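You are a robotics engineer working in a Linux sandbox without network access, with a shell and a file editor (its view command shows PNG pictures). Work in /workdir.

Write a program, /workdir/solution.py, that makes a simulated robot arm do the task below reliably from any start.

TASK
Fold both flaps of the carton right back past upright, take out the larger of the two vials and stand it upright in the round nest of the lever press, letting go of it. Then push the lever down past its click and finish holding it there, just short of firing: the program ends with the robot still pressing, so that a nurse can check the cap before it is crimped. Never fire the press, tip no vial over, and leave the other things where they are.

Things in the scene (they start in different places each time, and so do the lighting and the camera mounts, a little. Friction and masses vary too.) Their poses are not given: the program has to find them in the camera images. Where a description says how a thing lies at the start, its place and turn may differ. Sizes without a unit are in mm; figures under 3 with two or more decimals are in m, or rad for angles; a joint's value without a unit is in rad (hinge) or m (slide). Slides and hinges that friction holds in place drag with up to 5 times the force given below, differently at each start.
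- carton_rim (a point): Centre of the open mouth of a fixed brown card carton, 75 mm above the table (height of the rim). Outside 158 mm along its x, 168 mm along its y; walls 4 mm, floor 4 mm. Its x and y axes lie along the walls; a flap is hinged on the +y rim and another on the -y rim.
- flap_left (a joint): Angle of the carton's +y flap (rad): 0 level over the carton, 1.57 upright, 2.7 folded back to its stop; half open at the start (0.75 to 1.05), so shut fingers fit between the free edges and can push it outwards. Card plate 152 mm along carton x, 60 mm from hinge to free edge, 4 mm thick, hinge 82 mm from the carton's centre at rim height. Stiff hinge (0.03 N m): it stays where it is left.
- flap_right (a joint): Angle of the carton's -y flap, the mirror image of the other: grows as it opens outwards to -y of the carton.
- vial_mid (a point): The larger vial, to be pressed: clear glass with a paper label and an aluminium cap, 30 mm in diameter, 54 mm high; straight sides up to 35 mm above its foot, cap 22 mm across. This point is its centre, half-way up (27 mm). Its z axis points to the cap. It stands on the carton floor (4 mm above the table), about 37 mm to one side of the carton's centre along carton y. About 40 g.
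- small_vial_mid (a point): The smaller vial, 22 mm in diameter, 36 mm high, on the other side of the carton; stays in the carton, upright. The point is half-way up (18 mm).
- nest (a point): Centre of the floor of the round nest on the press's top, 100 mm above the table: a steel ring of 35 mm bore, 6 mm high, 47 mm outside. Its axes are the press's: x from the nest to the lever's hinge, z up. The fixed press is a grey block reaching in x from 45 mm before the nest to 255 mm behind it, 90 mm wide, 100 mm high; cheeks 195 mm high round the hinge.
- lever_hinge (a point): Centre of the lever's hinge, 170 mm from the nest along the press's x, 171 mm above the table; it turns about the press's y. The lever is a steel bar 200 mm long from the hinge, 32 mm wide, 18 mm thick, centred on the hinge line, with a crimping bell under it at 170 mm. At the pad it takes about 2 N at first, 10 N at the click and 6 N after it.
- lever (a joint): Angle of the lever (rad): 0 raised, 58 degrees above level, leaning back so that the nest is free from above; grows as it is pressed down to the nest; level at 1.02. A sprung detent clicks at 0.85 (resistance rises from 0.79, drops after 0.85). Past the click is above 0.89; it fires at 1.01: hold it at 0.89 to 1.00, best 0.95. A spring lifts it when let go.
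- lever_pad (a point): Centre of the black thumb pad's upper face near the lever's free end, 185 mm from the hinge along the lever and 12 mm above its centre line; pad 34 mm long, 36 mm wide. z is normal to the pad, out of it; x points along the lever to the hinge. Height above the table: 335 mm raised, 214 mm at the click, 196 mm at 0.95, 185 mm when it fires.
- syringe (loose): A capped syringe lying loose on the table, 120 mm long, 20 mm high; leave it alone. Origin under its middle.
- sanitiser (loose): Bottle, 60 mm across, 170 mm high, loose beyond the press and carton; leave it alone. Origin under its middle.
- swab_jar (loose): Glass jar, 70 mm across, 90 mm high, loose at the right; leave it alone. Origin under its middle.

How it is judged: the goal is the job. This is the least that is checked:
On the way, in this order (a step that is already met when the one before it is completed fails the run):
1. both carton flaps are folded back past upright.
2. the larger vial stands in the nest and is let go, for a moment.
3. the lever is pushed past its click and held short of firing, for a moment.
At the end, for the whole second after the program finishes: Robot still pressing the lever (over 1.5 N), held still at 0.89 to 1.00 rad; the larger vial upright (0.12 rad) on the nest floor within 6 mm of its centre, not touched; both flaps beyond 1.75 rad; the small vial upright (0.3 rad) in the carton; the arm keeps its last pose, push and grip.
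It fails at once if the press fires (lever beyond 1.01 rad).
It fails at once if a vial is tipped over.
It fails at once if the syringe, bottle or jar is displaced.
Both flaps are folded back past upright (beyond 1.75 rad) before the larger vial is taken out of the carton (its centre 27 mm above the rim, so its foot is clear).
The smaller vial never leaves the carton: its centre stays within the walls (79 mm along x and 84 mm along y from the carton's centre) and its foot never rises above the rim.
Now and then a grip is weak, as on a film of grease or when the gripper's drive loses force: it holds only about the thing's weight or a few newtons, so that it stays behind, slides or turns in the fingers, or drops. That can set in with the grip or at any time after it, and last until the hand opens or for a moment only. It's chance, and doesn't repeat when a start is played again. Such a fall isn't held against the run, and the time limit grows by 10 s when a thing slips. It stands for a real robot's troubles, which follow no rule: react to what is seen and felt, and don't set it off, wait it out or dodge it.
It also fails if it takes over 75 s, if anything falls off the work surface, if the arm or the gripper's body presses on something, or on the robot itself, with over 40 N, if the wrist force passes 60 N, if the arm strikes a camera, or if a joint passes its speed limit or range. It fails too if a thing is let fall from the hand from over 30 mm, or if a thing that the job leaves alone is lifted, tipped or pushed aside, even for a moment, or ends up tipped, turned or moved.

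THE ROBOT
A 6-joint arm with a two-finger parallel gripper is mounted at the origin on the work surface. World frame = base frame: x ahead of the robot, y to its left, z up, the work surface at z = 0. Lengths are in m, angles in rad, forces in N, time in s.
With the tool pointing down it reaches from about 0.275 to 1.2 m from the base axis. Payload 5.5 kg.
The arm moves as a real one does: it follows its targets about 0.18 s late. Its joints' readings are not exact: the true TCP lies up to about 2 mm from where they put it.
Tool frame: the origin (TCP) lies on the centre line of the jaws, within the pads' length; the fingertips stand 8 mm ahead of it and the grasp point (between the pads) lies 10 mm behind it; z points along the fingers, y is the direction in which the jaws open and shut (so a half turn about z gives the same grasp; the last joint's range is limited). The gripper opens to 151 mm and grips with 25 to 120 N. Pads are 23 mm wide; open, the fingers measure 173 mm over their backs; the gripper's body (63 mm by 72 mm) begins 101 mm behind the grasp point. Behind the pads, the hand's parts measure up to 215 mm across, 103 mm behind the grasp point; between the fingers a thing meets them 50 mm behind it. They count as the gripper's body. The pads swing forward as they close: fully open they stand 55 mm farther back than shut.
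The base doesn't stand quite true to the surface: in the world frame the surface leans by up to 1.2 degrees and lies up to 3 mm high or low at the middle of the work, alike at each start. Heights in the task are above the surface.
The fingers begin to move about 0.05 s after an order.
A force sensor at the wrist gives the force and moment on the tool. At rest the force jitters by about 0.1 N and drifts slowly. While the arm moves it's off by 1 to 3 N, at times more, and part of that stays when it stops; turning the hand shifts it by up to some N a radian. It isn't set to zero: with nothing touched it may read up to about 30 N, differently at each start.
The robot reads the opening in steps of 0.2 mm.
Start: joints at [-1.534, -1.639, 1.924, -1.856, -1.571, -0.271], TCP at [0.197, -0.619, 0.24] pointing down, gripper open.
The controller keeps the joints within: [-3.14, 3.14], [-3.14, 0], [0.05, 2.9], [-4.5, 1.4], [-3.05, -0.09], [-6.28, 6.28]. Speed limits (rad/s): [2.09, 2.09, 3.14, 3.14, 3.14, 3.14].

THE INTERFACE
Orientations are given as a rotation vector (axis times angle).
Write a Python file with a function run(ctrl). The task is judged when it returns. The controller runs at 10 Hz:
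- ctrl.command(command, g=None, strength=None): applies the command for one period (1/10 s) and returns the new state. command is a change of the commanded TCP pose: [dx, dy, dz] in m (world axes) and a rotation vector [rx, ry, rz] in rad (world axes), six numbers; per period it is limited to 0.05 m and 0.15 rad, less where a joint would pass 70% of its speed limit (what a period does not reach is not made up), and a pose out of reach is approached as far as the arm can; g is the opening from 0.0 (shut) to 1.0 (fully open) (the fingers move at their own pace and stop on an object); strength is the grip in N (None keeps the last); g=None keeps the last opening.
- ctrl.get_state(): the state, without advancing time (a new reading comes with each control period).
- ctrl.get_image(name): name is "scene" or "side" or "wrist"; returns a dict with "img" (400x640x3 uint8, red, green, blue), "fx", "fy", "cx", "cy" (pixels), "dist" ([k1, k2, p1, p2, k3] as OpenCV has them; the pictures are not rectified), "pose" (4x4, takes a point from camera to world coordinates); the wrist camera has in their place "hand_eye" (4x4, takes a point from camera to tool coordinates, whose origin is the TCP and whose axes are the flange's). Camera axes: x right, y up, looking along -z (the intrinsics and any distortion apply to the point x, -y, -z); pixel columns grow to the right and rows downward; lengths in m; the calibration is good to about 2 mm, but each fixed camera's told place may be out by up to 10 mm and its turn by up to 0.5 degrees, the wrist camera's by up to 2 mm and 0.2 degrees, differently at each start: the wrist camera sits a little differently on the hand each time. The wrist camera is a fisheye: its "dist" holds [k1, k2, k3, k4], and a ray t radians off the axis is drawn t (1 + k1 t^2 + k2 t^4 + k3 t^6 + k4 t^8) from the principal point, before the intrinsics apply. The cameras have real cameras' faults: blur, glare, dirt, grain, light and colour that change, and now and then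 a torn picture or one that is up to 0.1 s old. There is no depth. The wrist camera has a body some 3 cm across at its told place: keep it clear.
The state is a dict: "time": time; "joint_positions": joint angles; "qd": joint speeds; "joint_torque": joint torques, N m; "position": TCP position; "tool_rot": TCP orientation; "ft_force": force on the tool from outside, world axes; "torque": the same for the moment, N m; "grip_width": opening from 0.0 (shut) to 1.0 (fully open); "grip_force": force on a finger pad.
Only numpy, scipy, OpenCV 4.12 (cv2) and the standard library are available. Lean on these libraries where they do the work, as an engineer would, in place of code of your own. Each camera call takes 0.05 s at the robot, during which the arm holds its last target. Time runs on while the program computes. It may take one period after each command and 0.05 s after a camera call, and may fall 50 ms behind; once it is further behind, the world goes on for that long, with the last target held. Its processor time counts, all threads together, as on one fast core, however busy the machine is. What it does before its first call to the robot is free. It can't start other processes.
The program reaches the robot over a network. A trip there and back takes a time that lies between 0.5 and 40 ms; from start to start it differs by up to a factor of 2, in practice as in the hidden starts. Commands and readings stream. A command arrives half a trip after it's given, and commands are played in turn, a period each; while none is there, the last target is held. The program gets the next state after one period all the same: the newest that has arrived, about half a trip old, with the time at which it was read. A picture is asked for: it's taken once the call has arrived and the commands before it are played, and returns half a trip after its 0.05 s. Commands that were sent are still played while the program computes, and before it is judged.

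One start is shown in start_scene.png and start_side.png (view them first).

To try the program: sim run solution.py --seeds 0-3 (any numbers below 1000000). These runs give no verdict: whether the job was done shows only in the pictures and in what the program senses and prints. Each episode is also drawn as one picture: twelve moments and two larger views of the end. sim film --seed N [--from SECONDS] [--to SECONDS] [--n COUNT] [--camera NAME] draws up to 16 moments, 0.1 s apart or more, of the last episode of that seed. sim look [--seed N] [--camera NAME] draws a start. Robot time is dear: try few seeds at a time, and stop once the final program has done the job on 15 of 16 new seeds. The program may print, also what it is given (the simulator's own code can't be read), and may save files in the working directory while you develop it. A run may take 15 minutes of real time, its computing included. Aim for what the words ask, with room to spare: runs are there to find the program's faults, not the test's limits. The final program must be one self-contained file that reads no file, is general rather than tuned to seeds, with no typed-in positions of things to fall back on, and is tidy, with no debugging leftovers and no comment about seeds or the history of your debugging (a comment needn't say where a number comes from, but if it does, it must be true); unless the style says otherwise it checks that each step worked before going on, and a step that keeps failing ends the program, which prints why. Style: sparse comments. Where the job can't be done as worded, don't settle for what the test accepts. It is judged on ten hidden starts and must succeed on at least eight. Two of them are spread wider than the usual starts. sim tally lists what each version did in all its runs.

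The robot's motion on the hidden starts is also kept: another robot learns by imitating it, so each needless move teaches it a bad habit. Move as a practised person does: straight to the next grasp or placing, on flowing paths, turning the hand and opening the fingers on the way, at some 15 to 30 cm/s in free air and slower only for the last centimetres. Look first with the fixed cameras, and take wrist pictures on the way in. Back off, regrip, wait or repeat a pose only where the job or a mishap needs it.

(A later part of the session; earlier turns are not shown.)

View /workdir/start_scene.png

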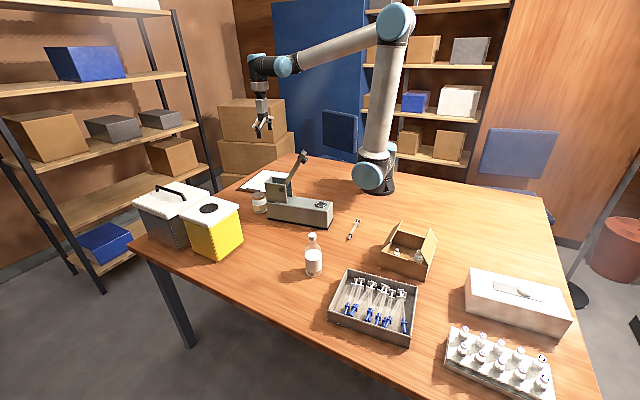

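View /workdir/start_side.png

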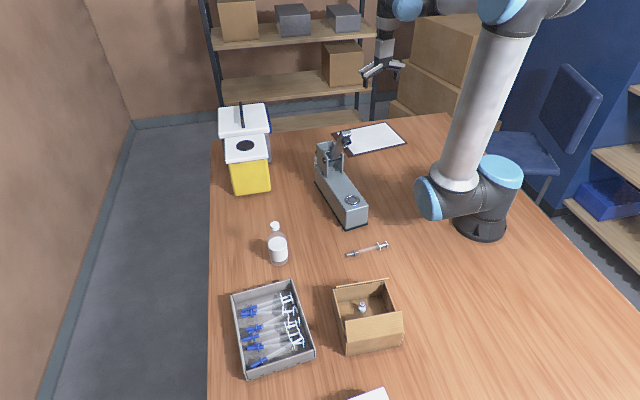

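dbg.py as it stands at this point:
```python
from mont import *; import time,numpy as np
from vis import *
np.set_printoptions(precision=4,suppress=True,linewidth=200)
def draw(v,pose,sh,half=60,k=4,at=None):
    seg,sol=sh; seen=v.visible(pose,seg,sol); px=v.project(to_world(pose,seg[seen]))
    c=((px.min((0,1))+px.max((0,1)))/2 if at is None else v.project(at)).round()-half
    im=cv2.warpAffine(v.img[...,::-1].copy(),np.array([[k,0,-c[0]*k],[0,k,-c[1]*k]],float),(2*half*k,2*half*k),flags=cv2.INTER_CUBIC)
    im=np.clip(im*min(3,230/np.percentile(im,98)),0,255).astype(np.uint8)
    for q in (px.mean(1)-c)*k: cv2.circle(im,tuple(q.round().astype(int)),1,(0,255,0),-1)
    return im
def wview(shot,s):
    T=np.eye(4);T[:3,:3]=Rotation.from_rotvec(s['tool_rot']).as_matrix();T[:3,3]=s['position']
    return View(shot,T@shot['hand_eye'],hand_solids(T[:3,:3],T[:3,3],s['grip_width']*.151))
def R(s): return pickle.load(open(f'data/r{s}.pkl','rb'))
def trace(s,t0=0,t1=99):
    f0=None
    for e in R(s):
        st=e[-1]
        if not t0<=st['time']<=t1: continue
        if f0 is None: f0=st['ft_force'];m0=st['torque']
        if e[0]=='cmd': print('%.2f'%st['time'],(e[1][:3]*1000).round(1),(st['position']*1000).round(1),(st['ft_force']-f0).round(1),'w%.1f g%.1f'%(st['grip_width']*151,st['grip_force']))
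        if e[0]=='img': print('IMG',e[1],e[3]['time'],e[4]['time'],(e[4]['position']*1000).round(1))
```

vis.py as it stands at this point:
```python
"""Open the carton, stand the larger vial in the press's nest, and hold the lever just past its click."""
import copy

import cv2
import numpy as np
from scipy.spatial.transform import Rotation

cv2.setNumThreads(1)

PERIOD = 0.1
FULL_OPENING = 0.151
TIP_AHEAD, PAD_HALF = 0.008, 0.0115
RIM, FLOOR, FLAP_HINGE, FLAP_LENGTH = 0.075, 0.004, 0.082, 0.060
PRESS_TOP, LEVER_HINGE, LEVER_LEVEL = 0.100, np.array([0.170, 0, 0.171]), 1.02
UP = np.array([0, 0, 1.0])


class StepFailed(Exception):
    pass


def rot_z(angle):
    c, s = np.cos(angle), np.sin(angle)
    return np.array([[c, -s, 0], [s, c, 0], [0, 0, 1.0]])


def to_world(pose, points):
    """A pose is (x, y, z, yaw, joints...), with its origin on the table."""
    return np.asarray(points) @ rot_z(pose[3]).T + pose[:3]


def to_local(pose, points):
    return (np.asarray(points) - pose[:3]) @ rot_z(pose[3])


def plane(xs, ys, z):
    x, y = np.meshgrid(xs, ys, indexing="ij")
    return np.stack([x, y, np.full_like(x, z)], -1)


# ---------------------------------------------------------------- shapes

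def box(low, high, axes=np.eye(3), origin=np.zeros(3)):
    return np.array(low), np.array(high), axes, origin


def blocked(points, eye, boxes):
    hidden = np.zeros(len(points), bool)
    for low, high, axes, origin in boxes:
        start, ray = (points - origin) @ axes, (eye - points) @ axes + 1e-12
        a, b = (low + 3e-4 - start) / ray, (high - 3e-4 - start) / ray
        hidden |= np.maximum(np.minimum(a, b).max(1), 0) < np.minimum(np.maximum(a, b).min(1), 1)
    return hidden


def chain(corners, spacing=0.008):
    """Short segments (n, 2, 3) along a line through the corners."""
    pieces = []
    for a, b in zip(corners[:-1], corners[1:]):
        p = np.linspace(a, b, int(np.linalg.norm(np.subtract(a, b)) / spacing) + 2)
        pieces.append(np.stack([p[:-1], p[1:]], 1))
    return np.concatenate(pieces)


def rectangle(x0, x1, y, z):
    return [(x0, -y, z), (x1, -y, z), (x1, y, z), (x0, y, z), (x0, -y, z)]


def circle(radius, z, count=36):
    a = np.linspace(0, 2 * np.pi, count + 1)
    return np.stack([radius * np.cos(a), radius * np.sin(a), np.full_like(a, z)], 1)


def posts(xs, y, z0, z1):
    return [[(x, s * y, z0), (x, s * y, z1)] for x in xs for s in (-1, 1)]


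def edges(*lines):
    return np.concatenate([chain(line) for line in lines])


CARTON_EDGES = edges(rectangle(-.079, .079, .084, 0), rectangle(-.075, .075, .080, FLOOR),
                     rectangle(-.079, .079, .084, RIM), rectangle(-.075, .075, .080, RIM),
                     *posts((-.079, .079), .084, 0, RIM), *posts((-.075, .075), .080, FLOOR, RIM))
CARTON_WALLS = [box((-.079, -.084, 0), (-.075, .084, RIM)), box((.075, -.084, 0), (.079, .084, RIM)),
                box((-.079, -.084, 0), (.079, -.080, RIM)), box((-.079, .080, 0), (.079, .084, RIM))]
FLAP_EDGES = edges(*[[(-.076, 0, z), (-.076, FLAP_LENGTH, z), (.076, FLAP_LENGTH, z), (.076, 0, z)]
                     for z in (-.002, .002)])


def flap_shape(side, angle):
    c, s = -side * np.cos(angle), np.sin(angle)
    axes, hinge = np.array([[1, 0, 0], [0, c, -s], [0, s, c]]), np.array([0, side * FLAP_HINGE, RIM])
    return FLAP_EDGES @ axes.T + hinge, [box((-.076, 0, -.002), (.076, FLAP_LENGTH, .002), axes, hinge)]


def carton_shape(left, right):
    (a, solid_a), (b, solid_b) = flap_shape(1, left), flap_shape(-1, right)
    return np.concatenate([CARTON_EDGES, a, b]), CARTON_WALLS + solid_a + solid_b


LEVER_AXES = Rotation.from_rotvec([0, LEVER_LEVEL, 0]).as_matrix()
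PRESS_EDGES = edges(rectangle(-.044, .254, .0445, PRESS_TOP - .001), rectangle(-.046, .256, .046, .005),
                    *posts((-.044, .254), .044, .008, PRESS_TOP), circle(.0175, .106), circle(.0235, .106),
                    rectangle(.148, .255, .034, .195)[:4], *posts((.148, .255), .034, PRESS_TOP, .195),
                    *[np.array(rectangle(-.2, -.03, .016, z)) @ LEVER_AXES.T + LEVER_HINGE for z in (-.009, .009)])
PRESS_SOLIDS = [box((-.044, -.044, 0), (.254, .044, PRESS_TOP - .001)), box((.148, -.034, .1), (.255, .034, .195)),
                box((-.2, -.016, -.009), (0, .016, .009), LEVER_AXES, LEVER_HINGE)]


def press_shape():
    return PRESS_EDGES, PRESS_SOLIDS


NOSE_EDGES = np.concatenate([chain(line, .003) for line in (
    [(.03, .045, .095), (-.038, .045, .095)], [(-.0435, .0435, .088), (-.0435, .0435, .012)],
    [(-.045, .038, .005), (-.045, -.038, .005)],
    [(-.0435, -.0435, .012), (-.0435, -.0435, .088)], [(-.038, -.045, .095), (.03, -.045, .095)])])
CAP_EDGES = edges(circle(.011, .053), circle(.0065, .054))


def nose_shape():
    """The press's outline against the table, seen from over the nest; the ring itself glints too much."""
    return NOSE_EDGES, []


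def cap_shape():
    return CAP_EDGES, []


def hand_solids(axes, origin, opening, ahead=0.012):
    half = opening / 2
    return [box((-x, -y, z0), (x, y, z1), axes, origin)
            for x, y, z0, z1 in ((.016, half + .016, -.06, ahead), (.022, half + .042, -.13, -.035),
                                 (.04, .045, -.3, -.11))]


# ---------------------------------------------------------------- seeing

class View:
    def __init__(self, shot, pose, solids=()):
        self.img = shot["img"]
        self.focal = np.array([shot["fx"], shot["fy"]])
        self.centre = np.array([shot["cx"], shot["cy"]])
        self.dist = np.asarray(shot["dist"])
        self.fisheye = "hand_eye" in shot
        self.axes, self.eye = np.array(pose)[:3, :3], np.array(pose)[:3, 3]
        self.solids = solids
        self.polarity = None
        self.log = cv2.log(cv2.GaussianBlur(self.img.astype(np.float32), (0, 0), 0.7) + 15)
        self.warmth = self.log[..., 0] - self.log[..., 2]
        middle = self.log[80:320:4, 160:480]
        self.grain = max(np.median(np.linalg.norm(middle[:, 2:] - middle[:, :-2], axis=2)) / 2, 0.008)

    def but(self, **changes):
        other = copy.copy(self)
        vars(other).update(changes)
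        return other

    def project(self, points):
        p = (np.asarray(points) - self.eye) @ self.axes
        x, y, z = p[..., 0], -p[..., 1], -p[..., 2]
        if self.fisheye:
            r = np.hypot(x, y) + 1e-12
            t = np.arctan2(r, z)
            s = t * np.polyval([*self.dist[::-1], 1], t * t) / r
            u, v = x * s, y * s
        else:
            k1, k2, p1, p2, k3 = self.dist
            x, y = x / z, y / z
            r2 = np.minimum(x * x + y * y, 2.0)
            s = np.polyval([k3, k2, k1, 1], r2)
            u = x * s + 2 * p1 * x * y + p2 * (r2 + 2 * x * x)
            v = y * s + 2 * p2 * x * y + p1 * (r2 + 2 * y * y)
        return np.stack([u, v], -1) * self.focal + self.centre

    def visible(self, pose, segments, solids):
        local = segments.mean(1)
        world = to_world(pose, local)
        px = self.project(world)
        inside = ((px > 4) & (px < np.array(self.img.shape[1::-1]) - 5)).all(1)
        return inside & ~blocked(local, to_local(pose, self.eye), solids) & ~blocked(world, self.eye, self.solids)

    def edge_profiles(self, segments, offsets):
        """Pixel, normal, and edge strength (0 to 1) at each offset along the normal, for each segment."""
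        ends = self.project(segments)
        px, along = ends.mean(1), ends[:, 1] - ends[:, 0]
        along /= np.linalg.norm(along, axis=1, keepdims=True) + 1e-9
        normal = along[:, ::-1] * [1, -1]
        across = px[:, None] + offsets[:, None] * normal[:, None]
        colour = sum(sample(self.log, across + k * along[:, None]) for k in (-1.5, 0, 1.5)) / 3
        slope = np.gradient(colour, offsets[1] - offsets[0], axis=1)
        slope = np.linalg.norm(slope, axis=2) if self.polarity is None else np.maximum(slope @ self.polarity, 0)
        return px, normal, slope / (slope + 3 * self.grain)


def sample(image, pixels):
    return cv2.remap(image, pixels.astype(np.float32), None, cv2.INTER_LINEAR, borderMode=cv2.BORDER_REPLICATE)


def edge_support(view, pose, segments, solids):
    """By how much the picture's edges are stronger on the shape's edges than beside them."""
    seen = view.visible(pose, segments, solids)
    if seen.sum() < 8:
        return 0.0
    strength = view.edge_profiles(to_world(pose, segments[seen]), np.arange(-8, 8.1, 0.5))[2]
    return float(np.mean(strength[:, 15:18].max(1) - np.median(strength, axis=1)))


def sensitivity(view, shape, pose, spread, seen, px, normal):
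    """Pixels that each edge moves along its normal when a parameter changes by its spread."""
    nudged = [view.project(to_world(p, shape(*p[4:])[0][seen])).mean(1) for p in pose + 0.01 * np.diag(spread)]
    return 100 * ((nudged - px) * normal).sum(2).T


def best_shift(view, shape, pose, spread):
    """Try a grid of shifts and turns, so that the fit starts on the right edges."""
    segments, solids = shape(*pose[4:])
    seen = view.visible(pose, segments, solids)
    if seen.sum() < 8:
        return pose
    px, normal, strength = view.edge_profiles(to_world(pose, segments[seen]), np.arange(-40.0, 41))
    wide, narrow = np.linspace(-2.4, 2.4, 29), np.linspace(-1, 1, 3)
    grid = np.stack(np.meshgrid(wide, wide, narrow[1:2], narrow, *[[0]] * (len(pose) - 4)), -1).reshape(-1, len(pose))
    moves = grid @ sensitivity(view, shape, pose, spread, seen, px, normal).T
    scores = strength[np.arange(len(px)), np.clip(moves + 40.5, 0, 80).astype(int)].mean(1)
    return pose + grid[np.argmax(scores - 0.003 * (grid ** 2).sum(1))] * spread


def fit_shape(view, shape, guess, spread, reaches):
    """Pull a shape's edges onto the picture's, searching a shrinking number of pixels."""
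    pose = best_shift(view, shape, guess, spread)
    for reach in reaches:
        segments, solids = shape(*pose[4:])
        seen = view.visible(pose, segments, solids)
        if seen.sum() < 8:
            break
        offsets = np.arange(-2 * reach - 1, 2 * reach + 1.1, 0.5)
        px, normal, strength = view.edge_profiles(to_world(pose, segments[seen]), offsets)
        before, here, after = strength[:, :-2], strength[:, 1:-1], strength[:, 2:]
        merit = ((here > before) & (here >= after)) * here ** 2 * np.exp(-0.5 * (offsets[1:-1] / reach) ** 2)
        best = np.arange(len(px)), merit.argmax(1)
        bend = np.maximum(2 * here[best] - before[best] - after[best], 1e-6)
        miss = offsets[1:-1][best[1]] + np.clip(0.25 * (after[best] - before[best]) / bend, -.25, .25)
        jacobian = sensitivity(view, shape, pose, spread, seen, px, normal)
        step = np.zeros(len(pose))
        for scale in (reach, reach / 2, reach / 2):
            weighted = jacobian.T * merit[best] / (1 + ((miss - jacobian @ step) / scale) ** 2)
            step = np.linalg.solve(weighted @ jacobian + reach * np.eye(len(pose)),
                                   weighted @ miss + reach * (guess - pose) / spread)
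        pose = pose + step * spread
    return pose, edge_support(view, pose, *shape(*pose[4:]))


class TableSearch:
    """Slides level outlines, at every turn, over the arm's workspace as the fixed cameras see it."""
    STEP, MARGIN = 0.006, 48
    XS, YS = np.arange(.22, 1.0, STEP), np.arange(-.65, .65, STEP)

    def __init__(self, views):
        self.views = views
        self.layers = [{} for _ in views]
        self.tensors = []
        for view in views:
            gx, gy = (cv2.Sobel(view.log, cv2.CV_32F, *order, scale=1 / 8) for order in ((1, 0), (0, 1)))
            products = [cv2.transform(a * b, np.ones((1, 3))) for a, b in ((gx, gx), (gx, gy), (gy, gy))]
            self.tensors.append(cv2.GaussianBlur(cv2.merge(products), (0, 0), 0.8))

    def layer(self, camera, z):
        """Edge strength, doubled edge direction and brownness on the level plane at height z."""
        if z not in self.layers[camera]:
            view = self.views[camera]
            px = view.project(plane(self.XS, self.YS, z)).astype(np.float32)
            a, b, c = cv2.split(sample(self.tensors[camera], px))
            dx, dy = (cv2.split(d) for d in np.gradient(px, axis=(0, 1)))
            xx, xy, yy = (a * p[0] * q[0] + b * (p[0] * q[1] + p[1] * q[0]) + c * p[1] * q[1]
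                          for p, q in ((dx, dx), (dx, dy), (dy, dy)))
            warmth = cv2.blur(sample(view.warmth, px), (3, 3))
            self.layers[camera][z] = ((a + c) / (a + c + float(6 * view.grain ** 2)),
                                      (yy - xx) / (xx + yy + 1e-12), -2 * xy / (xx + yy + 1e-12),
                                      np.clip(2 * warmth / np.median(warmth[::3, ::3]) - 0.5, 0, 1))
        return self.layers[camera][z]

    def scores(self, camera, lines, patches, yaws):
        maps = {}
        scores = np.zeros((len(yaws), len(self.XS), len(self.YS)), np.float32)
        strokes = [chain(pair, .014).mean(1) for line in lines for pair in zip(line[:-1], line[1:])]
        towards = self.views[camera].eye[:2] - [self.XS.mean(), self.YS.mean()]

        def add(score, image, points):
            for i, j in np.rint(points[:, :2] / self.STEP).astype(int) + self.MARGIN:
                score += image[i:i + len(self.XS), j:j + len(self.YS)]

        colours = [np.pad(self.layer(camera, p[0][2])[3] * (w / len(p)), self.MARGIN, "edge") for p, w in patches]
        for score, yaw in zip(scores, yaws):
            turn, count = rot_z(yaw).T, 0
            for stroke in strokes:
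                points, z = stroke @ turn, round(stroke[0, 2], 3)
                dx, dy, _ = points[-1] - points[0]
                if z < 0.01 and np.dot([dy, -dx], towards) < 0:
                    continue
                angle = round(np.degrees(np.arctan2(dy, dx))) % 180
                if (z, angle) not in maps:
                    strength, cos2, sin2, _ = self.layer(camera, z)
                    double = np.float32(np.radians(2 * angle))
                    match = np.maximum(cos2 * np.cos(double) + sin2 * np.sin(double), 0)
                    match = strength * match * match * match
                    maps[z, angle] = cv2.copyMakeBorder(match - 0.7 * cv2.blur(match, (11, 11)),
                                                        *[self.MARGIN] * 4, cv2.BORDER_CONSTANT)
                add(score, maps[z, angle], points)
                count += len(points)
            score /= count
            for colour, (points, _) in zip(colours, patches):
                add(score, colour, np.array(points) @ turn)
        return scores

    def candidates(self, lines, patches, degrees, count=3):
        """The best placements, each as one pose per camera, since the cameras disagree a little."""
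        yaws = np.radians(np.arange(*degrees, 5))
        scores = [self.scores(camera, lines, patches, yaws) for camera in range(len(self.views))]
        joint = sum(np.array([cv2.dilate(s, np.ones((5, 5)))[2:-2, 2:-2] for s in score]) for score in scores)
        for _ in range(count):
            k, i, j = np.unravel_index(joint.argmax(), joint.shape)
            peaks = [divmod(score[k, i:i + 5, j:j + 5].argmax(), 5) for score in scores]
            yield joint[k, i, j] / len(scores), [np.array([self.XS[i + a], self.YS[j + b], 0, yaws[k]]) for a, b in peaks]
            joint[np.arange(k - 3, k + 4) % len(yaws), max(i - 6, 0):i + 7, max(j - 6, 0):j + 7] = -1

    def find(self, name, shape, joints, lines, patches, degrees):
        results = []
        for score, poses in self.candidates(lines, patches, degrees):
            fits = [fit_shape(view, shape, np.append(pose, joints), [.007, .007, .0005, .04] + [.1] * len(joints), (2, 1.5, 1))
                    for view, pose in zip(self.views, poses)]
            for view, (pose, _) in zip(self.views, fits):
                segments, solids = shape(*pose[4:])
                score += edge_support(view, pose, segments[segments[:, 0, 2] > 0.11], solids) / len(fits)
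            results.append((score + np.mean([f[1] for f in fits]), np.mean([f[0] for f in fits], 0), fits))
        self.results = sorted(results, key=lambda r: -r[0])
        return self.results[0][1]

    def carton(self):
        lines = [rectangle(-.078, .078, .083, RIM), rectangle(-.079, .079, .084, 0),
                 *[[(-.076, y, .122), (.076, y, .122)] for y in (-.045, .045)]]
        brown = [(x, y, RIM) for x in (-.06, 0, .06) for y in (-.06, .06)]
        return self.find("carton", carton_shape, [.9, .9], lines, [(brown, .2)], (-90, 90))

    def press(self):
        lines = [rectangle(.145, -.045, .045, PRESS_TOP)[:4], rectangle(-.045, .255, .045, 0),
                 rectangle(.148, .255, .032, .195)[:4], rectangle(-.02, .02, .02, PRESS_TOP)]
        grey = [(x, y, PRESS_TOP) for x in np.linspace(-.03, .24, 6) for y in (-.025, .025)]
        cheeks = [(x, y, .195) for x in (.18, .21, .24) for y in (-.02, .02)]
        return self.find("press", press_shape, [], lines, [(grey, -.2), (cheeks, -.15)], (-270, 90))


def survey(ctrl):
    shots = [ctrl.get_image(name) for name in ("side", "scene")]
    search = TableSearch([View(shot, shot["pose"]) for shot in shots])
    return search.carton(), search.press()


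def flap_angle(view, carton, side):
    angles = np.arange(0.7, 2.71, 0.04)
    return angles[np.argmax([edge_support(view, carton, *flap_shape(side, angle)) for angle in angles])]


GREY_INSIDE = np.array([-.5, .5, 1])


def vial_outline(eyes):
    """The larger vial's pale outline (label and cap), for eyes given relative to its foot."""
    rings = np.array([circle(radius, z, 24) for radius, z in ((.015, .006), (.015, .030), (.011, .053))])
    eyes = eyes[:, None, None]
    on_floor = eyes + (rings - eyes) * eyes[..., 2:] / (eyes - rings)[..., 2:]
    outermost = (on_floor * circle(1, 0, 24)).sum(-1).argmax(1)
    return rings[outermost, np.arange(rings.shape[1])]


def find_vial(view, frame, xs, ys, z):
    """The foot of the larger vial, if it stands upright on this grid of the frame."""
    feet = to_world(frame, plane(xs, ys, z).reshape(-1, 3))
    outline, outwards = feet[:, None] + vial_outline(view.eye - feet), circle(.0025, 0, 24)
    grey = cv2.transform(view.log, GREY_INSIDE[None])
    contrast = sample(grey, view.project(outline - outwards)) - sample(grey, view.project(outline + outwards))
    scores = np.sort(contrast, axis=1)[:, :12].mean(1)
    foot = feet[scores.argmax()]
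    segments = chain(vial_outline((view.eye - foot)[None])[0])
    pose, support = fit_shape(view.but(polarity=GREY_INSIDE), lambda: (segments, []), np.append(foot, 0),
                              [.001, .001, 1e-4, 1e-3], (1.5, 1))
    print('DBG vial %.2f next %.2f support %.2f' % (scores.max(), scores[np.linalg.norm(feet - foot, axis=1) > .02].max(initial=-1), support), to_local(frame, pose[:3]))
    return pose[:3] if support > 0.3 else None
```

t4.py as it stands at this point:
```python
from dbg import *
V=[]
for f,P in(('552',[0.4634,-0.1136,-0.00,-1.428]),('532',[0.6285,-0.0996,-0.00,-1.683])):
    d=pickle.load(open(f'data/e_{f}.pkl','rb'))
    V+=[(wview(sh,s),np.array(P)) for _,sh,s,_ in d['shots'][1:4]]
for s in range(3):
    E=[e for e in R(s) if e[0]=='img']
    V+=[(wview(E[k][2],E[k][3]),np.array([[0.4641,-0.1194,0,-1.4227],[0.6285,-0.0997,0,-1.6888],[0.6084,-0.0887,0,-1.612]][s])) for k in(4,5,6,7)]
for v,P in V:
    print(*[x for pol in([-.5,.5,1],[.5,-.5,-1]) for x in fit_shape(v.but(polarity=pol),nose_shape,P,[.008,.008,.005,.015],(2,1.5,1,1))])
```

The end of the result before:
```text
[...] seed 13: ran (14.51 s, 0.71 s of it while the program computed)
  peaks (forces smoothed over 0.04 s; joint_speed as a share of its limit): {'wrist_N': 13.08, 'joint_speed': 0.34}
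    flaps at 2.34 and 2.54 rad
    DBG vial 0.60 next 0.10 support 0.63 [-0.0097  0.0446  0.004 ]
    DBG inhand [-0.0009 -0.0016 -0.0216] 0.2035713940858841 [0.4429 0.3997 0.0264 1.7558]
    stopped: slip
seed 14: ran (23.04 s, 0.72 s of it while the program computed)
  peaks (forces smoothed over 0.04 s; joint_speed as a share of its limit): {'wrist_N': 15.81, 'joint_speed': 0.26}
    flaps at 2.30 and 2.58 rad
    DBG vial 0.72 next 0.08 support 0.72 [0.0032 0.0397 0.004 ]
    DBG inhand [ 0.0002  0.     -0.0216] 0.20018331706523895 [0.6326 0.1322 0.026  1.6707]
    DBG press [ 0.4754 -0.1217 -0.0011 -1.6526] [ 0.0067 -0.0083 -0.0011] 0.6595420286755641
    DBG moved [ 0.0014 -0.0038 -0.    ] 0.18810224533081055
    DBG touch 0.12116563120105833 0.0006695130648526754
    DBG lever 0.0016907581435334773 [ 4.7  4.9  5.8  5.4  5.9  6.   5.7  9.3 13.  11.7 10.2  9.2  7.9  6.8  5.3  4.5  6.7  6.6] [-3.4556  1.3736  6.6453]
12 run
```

```bash
cd /workdir; cp run.log old/run2.log; mkdir -p old2; cp data/r*.pkl old2; python3 - <<'E' | grep -v IMG
from dbg import *
ims=[]
for s in (3,8,13):
    I=[e for e in R(s) if e[0]=='img'];print(s);trace(s,I[4][3]['time']-.3,I[9][3]['time'])
    ims+=[cv2.resize(I[k][2]['img'][90:290,240:440,::-1],(330,330),interpolation=cv2.INTER_CUBIC) for k in(4,5,6,7,16)]+[I[17][2]['img'][70:400,180:510,::-1]]
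for s in (4,12,14):
    I=[e for e in R(s) if e[0]=='img']
    ims+=[cv2.resize(I[k][2]['img'][130:270,270:410,::-1],(330,330),interpolation=cv2.INTER_CUBIC) for k in(4,5,6,7)]
cv2.imwrite('a.png',grid(ims,6))
E
```

View /workdir/a.png

```text
3
10.24 [0. 0. 0.] [550.6 174.6  25.8] [0. 0. 0.] w50.2 g0.0
10.34 [0. 0. 0.] [550.7 174.5  24.6] [-0.6  0.3  0. ] w34.3 g0.0
10.44 [0. 0. 0.] [551.2 174.6  24.7] [-3.5  0.3 10.6] w28.1 g29.6
10.54 [0. 0. 0.] [551.3 174.6  24.7] [-4.1  0.5 12.9] w28.1 g29.7
10.71 [0.  0.  4.8] [550.8 174.6  24.3] [-0.3  0.5 -0.2] w29.8 g2.8
10.81 [0. 0. 0.] [550.7 174.6  26. ] [-0.7  0.7  0.2] w29.8 g2.2
10.97 [0. 0. 0.] [550.8 174.5  28.4] [-0.4  0.5  0.3] w29.8 g2.0
11.14 [0. 0. 0.] [550.8 174.6  28.8] [-0.1  0.5  0. ] w29.8 g2.0
11.31 [0. 0. 0.] [550.8 174.5  28.9] [-0.2  0.6  0.1] w29.8 g2.0
11.47 [0. 0. 0.] [550.8 174.6  28.9] [-0.3  0.7  0.1] w29.8 g2.0
8
10.86 [0. 0. 0.] [577.4 303.8  26.7] [0. 0. 0.] w48.9 g0.0
10.96 [0. 0. 0.] [577.4 303.8  25.7] [0.2 0.1 0.6] w33.0 g0.0
11.06 [0. 0. 0.] [578.  304.   25.9] [-2.5 -0.3 10.5] w28.1 g30.0
11.16 [0. 0. 0.] [578.  304.   25.8] [-2.6 -0.3 11. ] w28.1 g30.1
11.32 [0. 0. 5.] [577.5 303.9  25.6] [ 0.1  0.4 -0.4] w30.0 g1.9
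11.43 [0. 0. 0.] [577.5 303.8  27.5] [-0.1  0.5  0.4] w30.0 g0.8
11.59 [0. 0. 0.] [577.5 303.9  29.8] [0.1 0.1 0.4] w30.0 g0.7
11.76 [0. 0. 0.] [577.5 303.8  30.2] [0.3 0.1 0.2] w30.0 g0.8
11.92 [0. 0. 0.] [577.5 303.8  30.3] [0.2 0.  0. ] w30.0 g0.8
12.08 [0. 0. 0.] [577.5 303.9  30.3] [0.3 0.1 0.3] w30.0 g0.8
13
10.66 [0. 0. 0.] [442.7 399.5  28.1] [0. 0. 0.] w48.9 g0.0
10.76 [0. 0. 0.] [442.8 399.6  27. ] [ 0.2  0.4 -0. ] w33.0 g0.0
10.86 [0. 0. 0.] [443.2 399.8  27.1] [-2.9 -1.4 12.2] w28.1 g29.8
10.96 [0. 0. 0.] [443.3 399.8  27.1] [-3.4 -1.5 13. ] w28.1 g29.9
11.12 [0.  0.  4.8] [442.8 399.6  26.8] [ 0.1  0.2 -0.5] w30.0 g2.3
11.22 [0. 0. 0.] [442.8 399.6  28.6] [0.4 0.4 0.6] w30.0 g1.2
11.38 [0. 0. 0.] [442.9 399.7  30.8] [0.3 0.2 0.1] w30.0 g1.1
11.55 [0. 0. 0.] [442.9 399.6  31.2] [-0.2  0.2  0.3] w30.0 g1.3
11.72 [0. 0. 0.] [442.9 399.6  31.3] [0.2 0.5 0.4] w30.0 g1.3
11.88 [0. 0. 0.] [442.8 399.6  31.3] [ 0.2 -0.   0.1] w30.0 g1.3
```

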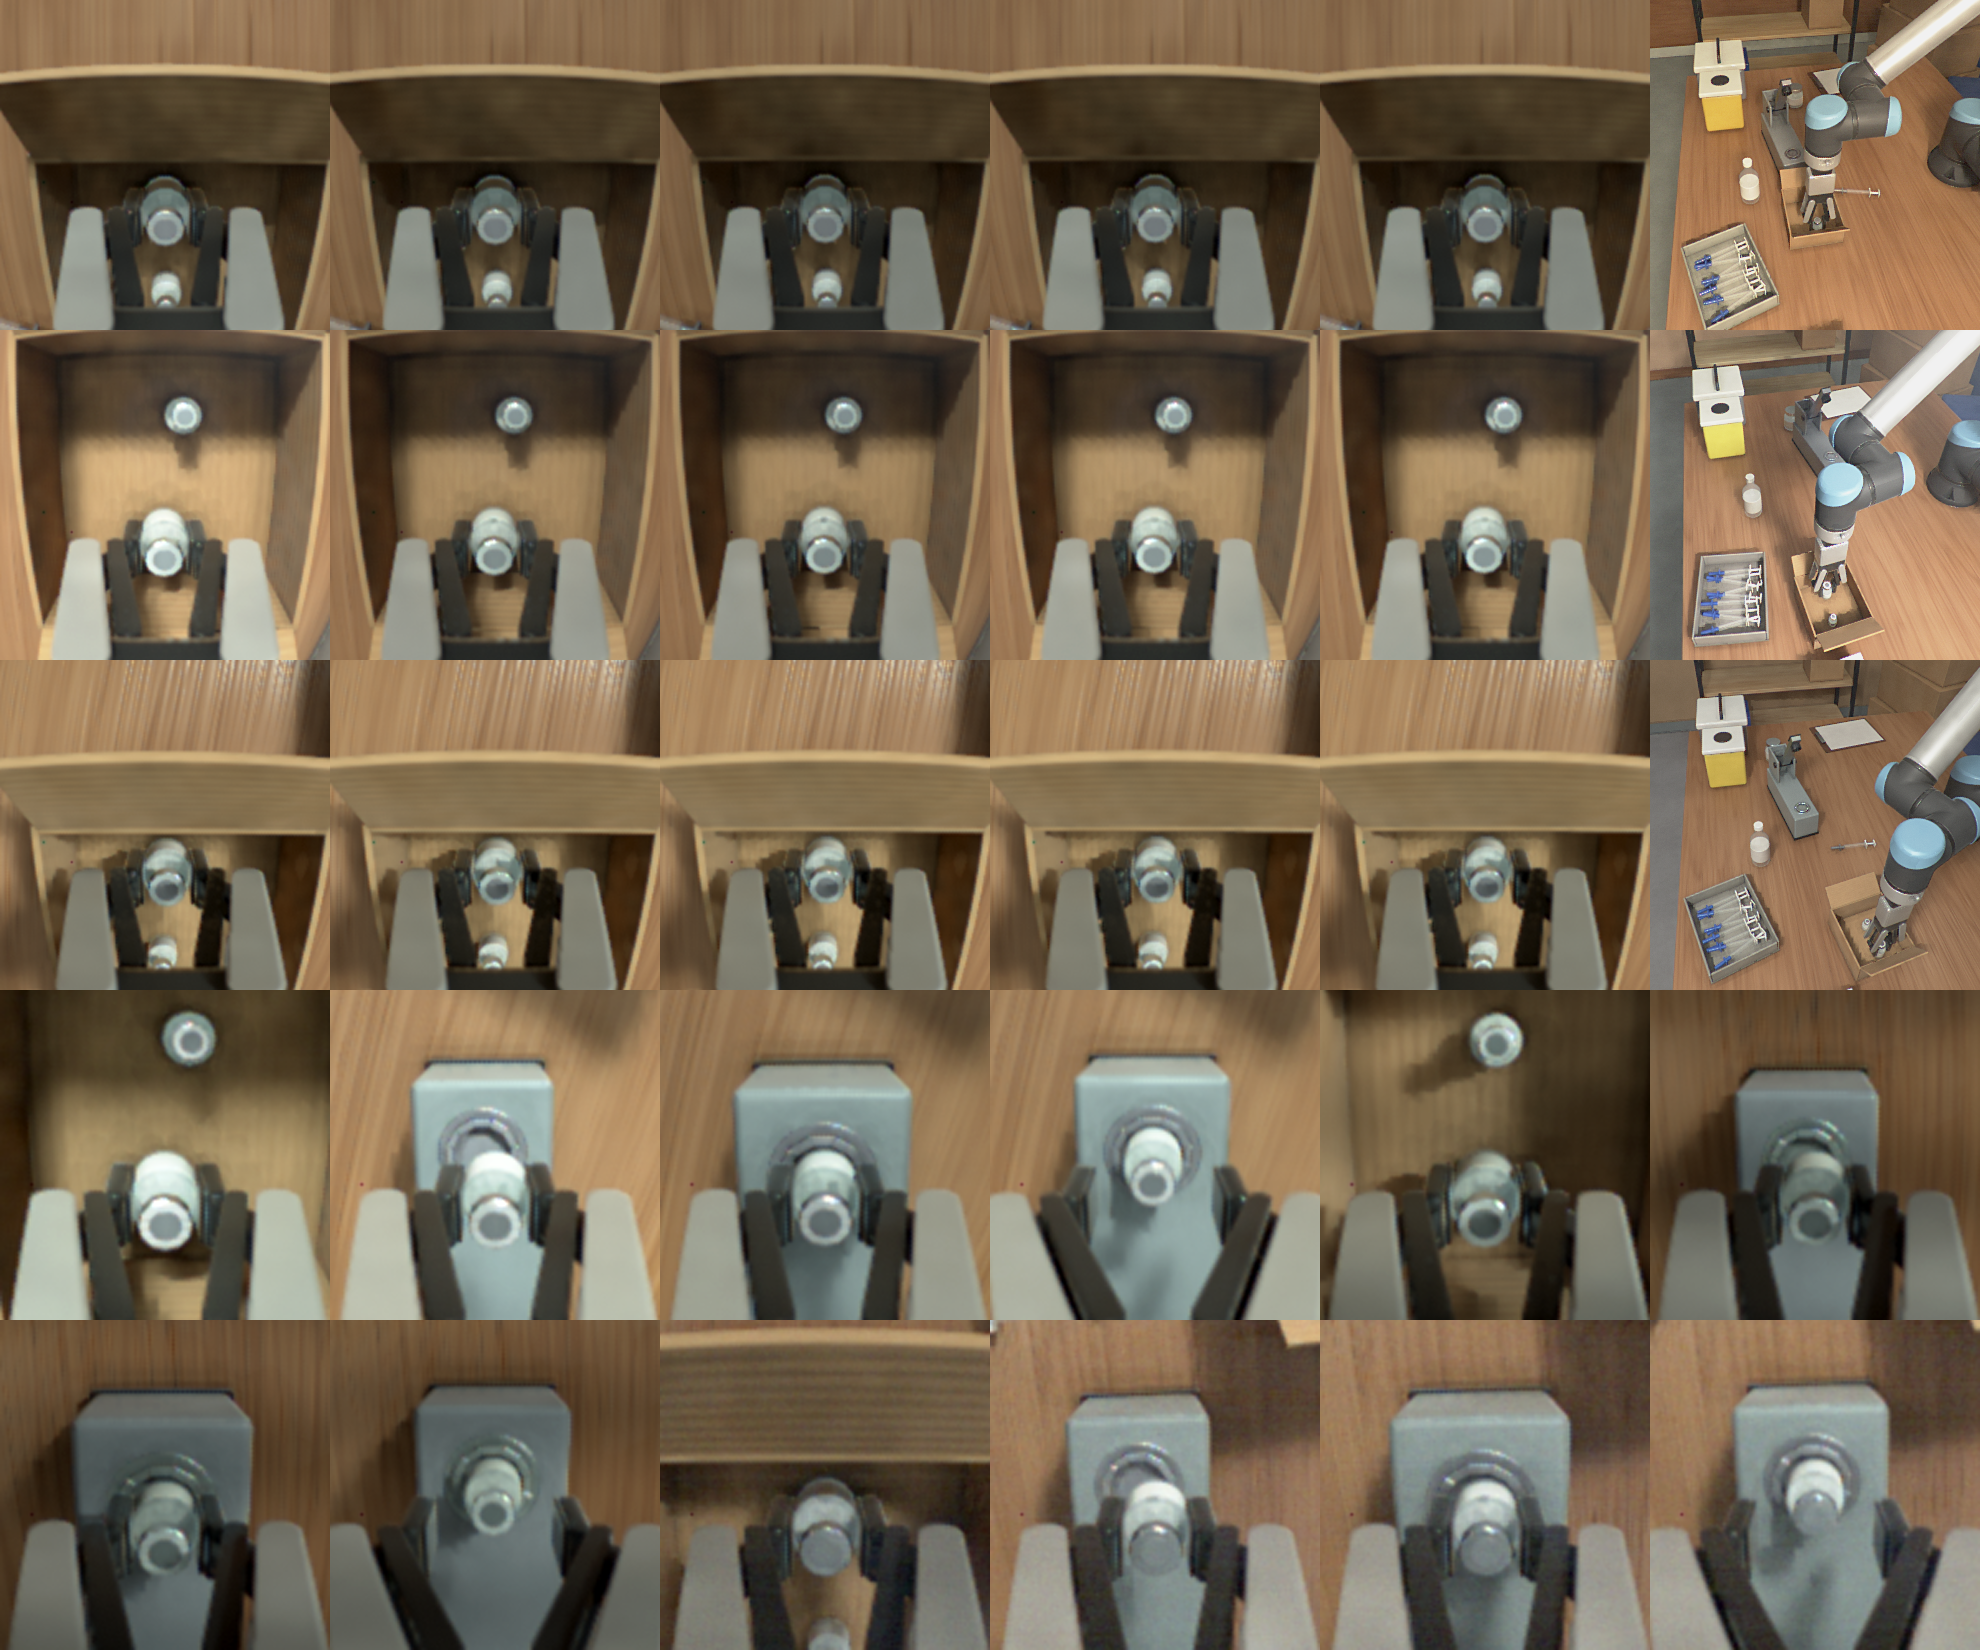

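```bash
cd /workdir; python3 - <<'E'
s=open('vis.py').read()
s=s.replace("CAP_EDGES = edges(circle(.011, .053), circle(.0065, .054))","""HELD_VIAL_EDGES = edges(circle(.011, .053), circle(.0065, .054, 24), circle(.015, .004, 48)[:11], circle(.015, .004, 48)[-11:],
                        *[np.linspace((0, y, .012), (0, y, .034), 7) for y in (-.0145, .0145)])
VIAL_PIVOT = 0.024 * UP""")
s=s.replace('''def cap_shape():
    return CAP_EDGES, []
''','''def slipped(points, drop, tilt):
    """Points of the vial after it has slid down and turned between the pads."""
    return (points - VIAL_PIVOT) @ Rotation.from_rotvec([0, tilt, 0]).as_matrix().T + VIAL_PIVOT - drop * UP


def held_vial_shape(drop=0.0, tilt=0.0):
    return slipped(HELD_VIAL_EDGES, drop, tilt), []
''')
s=s.replace("GREY_INSIDE = np.array([-.5, .5, 1])\n\n\n","").replace("UP = np.array([0, 0, 1.0])\n","UP = np.array([0, 0, 1.0])\nGREY_INSIDE = np.array([-.5, .5, 1])  # weights on log RGB that rise from wood or card to grey or white\n")
s=s.replace("def find(self, name, shape, joints, lines, patches, degrees):","def find(self, shape, joints, lines, patches, degrees, least_score):")
s=s.replace("""0), fits))
        self.results = sorted(results, key=lambda r: -r[0])
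        return self.results[0][1]""","""0)))
        score, pose = max(results, key=lambda result: result[0])
        return pose if score > least_score else None""")
s=s.replace('self.find("carton", ','self.find(').replace('self.find("press", ','self.find(').replace("(-90, 90))","(-90, 90), 0.7)").replace("(-270, 90))","(-270, 90), 0.5)")
a=s.index("def survey");b=s.index("def flap_angle")
s=s[:a]+'''def survey(ctrl):
    for _ in range(3):
        shots = [ctrl.get_image(name) for name in ("side", "scene")]
        search = TableSearch([View(shot, shot["pose"]) for shot in shots])
        carton, press = search.carton(), search.press()
        if carton is not None and press is not None:
            return carton, press
    raise StepFailed("the fixed cameras do not show both the carton and the press")


'''+s[b:]
s=s.replace('''def find_vial(view, frame, xs, ys, z):
    """The foot of the larger vial, if it stands upright on this grid of the frame."""
    feet = to_world(frame, plane(xs, ys, z).reshape(-1, 3))''','''def find_vial(view, carton):
    """The foot of the larger vial, if it stands upright in the carton."""
    feet = to_world(carton, plane(np.arange(-.06, .061, .003), np.arange(-.066, .067, .003), FLOOR).reshape(-1, 3))''').replace("to_local(frame, pose","to_local(carton, pose").replace("if support > 0.3 else None","if scores.max() > 0.14 and support > 0.3 else None")
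s+='''

def find_slip(view, gripped):
    """How far the vial has slid and turned from the pose it was gripped in."""
    view = view.but(solids=())

    def merit(slip):
        drop, tilt = slip
        return edge_support(view, gripped, *held_vial_shape(drop, tilt)) - 0.7 * abs(drop) - 0.15 * abs(tilt)

    nearly = max([(drop, 0.0) for drop in (-.0015, 0.0, .0015, .003)], key=merit)
    if merit(nearly) > 0.16:
        return nearly
    return max([(drop, tilt) for drop in np.arange(-.012, .043, .002) for tilt in np.linspace(-.4, .4, 9)], key=merit)
'''
open('vis.py','w').write(s)
E
cat > t7.py <<'E'
from dbg import *
ims=[]
for s in (0,4,5,6,7,9,10,11,12,14):
    I=[e for e in pickle.load(open(f'old2/r{s}.pkl','rb')) if e[0]=='img'];o=[]
    for k in(4,5,6):
        e=I[k];v=wview(e[2],e[3]).but(solids=());T=Rotation.from_rotvec(e[3]['tool_rot']).as_matrix();H=np.append(e[3]['position'],np.arctan2(T[1,0],T[0,0]))
        p,q=fit_shape(v,held_vial_shape,np.append(to_world(H,[0,0,-.0216]),H[3]),[.0015,.001,1e-4,1e-3],(1.5,1,1))
        h=to_local(H,p[:3])
        if k==4: held=h
        g=np.append(to_world(H,held),H[3])
        o+=[(h[:2]*1e3).round(1),round(q,2)]
        if k==5:
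            t=time.process_time();w=max(edge_support(v,g,*held_vial_shape(d,t_))-.7*abs(d)-.15*abs(t_) for d in np.arange(-.012,.043,.002) for t_ in np.linspace(-.4,.4,9) if abs(d)>.005 or abs(t_)>.15)
            o+=[find_slip(v,g),round(edge_support(v,g,*held_vial_shape()),2),'wrong %.2f %.2fs'%(w,time.process_time()-t)]
        if k<6:ims.append(draw(v,p,held_vial_shape(),32,6))
    print(s,*o)
cv2.imwrite('a.png',grid(ims,5))
for f,P in(('552',[0.4634,-0.1124,.098,-1.428+np.pi]),('532',[0.6285,-0.0988,.1,-1.683+np.pi])):
    _,sh,s,_=pickle.load(open(f'data/e_{f}.pkl','rb'))['shots'][3]
    print('empty',fit_shape(wview(sh,s).but(solids=()),held_vial_shape,np.array(P),[.0012,.0012,1e-4,1e-3],(1.5,1))[1])
I=[e for e in R(4) if e[0]=='img'];trace(4,I[6][3]['time']-1.2,I[6][3]['time']+.4)
E
OPENBLAS_NUM_THREADS=1 python3 t7.py
```

View /workdir/a.png

```text
0 [-1.  -0.4] 0.28 [-0.8 -0.3] 0.23 (-0.0015, 0.0) 0.24 wrong 0.23 0.15s [-1.3 -0.8] 0.32
4 [-1.2 -0.4] 0.27 [-0.8 -0.7] 0.26 (0.0, 0.0) 0.27 wrong 0.23 0.16s [ 0.1 -0.4] 0.25
5 [ 0.9 -0.7] 0.18 [ 0.4 -1. ] 0.18 (-0.0015, 0.0) 0.17 wrong 0.13 0.13s [ 0.5 -0.9] 0.18
6 [-0.5 -0.9] 0.22 [-0.8 -0.6] 0.24 (0.0, 0.0) 0.23 wrong 0.17 0.13s [-0.7 -0.8] 0.27
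7 [0. 0.] 0.26 [ 0.5 -0.2] 0.23 (0.0, 0.0) 0.23 wrong 0.21 0.15s [ 0.4 -0. ] 0.25
9 [-0.8 -1.2] 0.27 [-0.7 -1.2] 0.19 (0.0, 0.0) 0.19 wrong 0.16 0.14s [-0.7 -1.3] 0.21
10 [-1.2  0.8] 0.26 [-0.7  0.2] 0.23 (0.0, 0.0) 0.23 wrong 0.21 0.12s [-0.7  0.9] 0.26
11 [-0.1 -1.2] 0.27 [ 0.4 -1.5] 0.26 (0.0, 0.0) 0.26 wrong 0.23 0.13s [ 0.2 -1.2] 0.28
12 [-0.5 -0.5] 0.22 [-0.5 -0.5] 0.21 (0.0, 0.0) 0.21 wrong 0.18 0.13s [-0.6 -0.5] 0.22
14 [ 1.1 -0.6] 0.22 [-0.  -0.9] 0.22 (0.0, 0.0) 0.22 wrong 0.20 0.13s [ 0.2 -0.6] 0.24
empty 0.13924053311347961
empty 0.11296552419662476
13.57 [ 0.   0.  -4.3] [ 505.9 -190.6  136.7] [0. 0. 0.] w27.8 g34.9
13.67 [0. 0. 0.] [ 505.7 -190.7  130.5] [-0.5  0.2  0.4] w27.8 g34.9
13.77 [0. 0. 0.] [ 505.6 -190.7  127.3] [-0.6 -0.4  0.1] w27.8 g34.9
13.87 [ 0.   0.  -0.8] [ 505.7 -190.8  126.2] [-0.  -0.4  0.3] w27.8 g34.9
13.97 [ 0.   0.  -0.8] [ 505.7 -190.8  125.4] [-0.  -0.1  0.8] w27.8 g34.9
14.07 [ 0.   0.  -0.8] [ 505.7 -190.8  124.7] [ 0.2 -0.3  0.7] w27.8 g34.9
14.17 [ 0.   0.  -0.8] [ 505.7 -190.8  123.9] [ 0.1 -0.3  0.8] w27.8 g34.9
14.27 [ 0.  -0.  -0.8] [ 505.7 -190.8  123.1] [-0.   0.2  0.7] w27.8 g34.9
14.37 [ 0.  -0.  -0.8] [ 505.7 -190.8  122.3] [-0.1 -0.3  0.9] w27.8 g34.9
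14.47 [ 0.   0.  -0.8] [ 505.7 -190.8  121.5] [-0.2 -0.4  0.9] w27.8 g34.9
14.57 [ 0.   0.  -0.8] [ 505.7 -190.8  120.8] [-0.1 -0.3  0.8] w27.8 g34.9
14.67 [ 0.   0.  -0.8] [ 505.8 -190.8  120.1] [-0.9  0.6  7.1] w27.8 g35.7
14.77 [0.  0.  1.9] [ 506.2 -191.2  120. ] [-1.1  0.3 10.4] w27.8 g36.1
IMG wrist 14.7667 14.8333 [ 506.1 -191.2  120.1]
14.93 [0. 0. 0.] [ 505.8 -190.9  120.2] [-0.2 -0.1  1.1] w32.8 g0.0
15.03 [0. 0. 0.] [ 505.7 -190.8  120.4] [-0.2 -0.1  1.3] w48.7 g0.0
15.13 [ 0.1 -0.1  4.2] [ 505.7 -190.8  120.7] [ 0.1 -0.3  0.4] w53.9 g0.0
```

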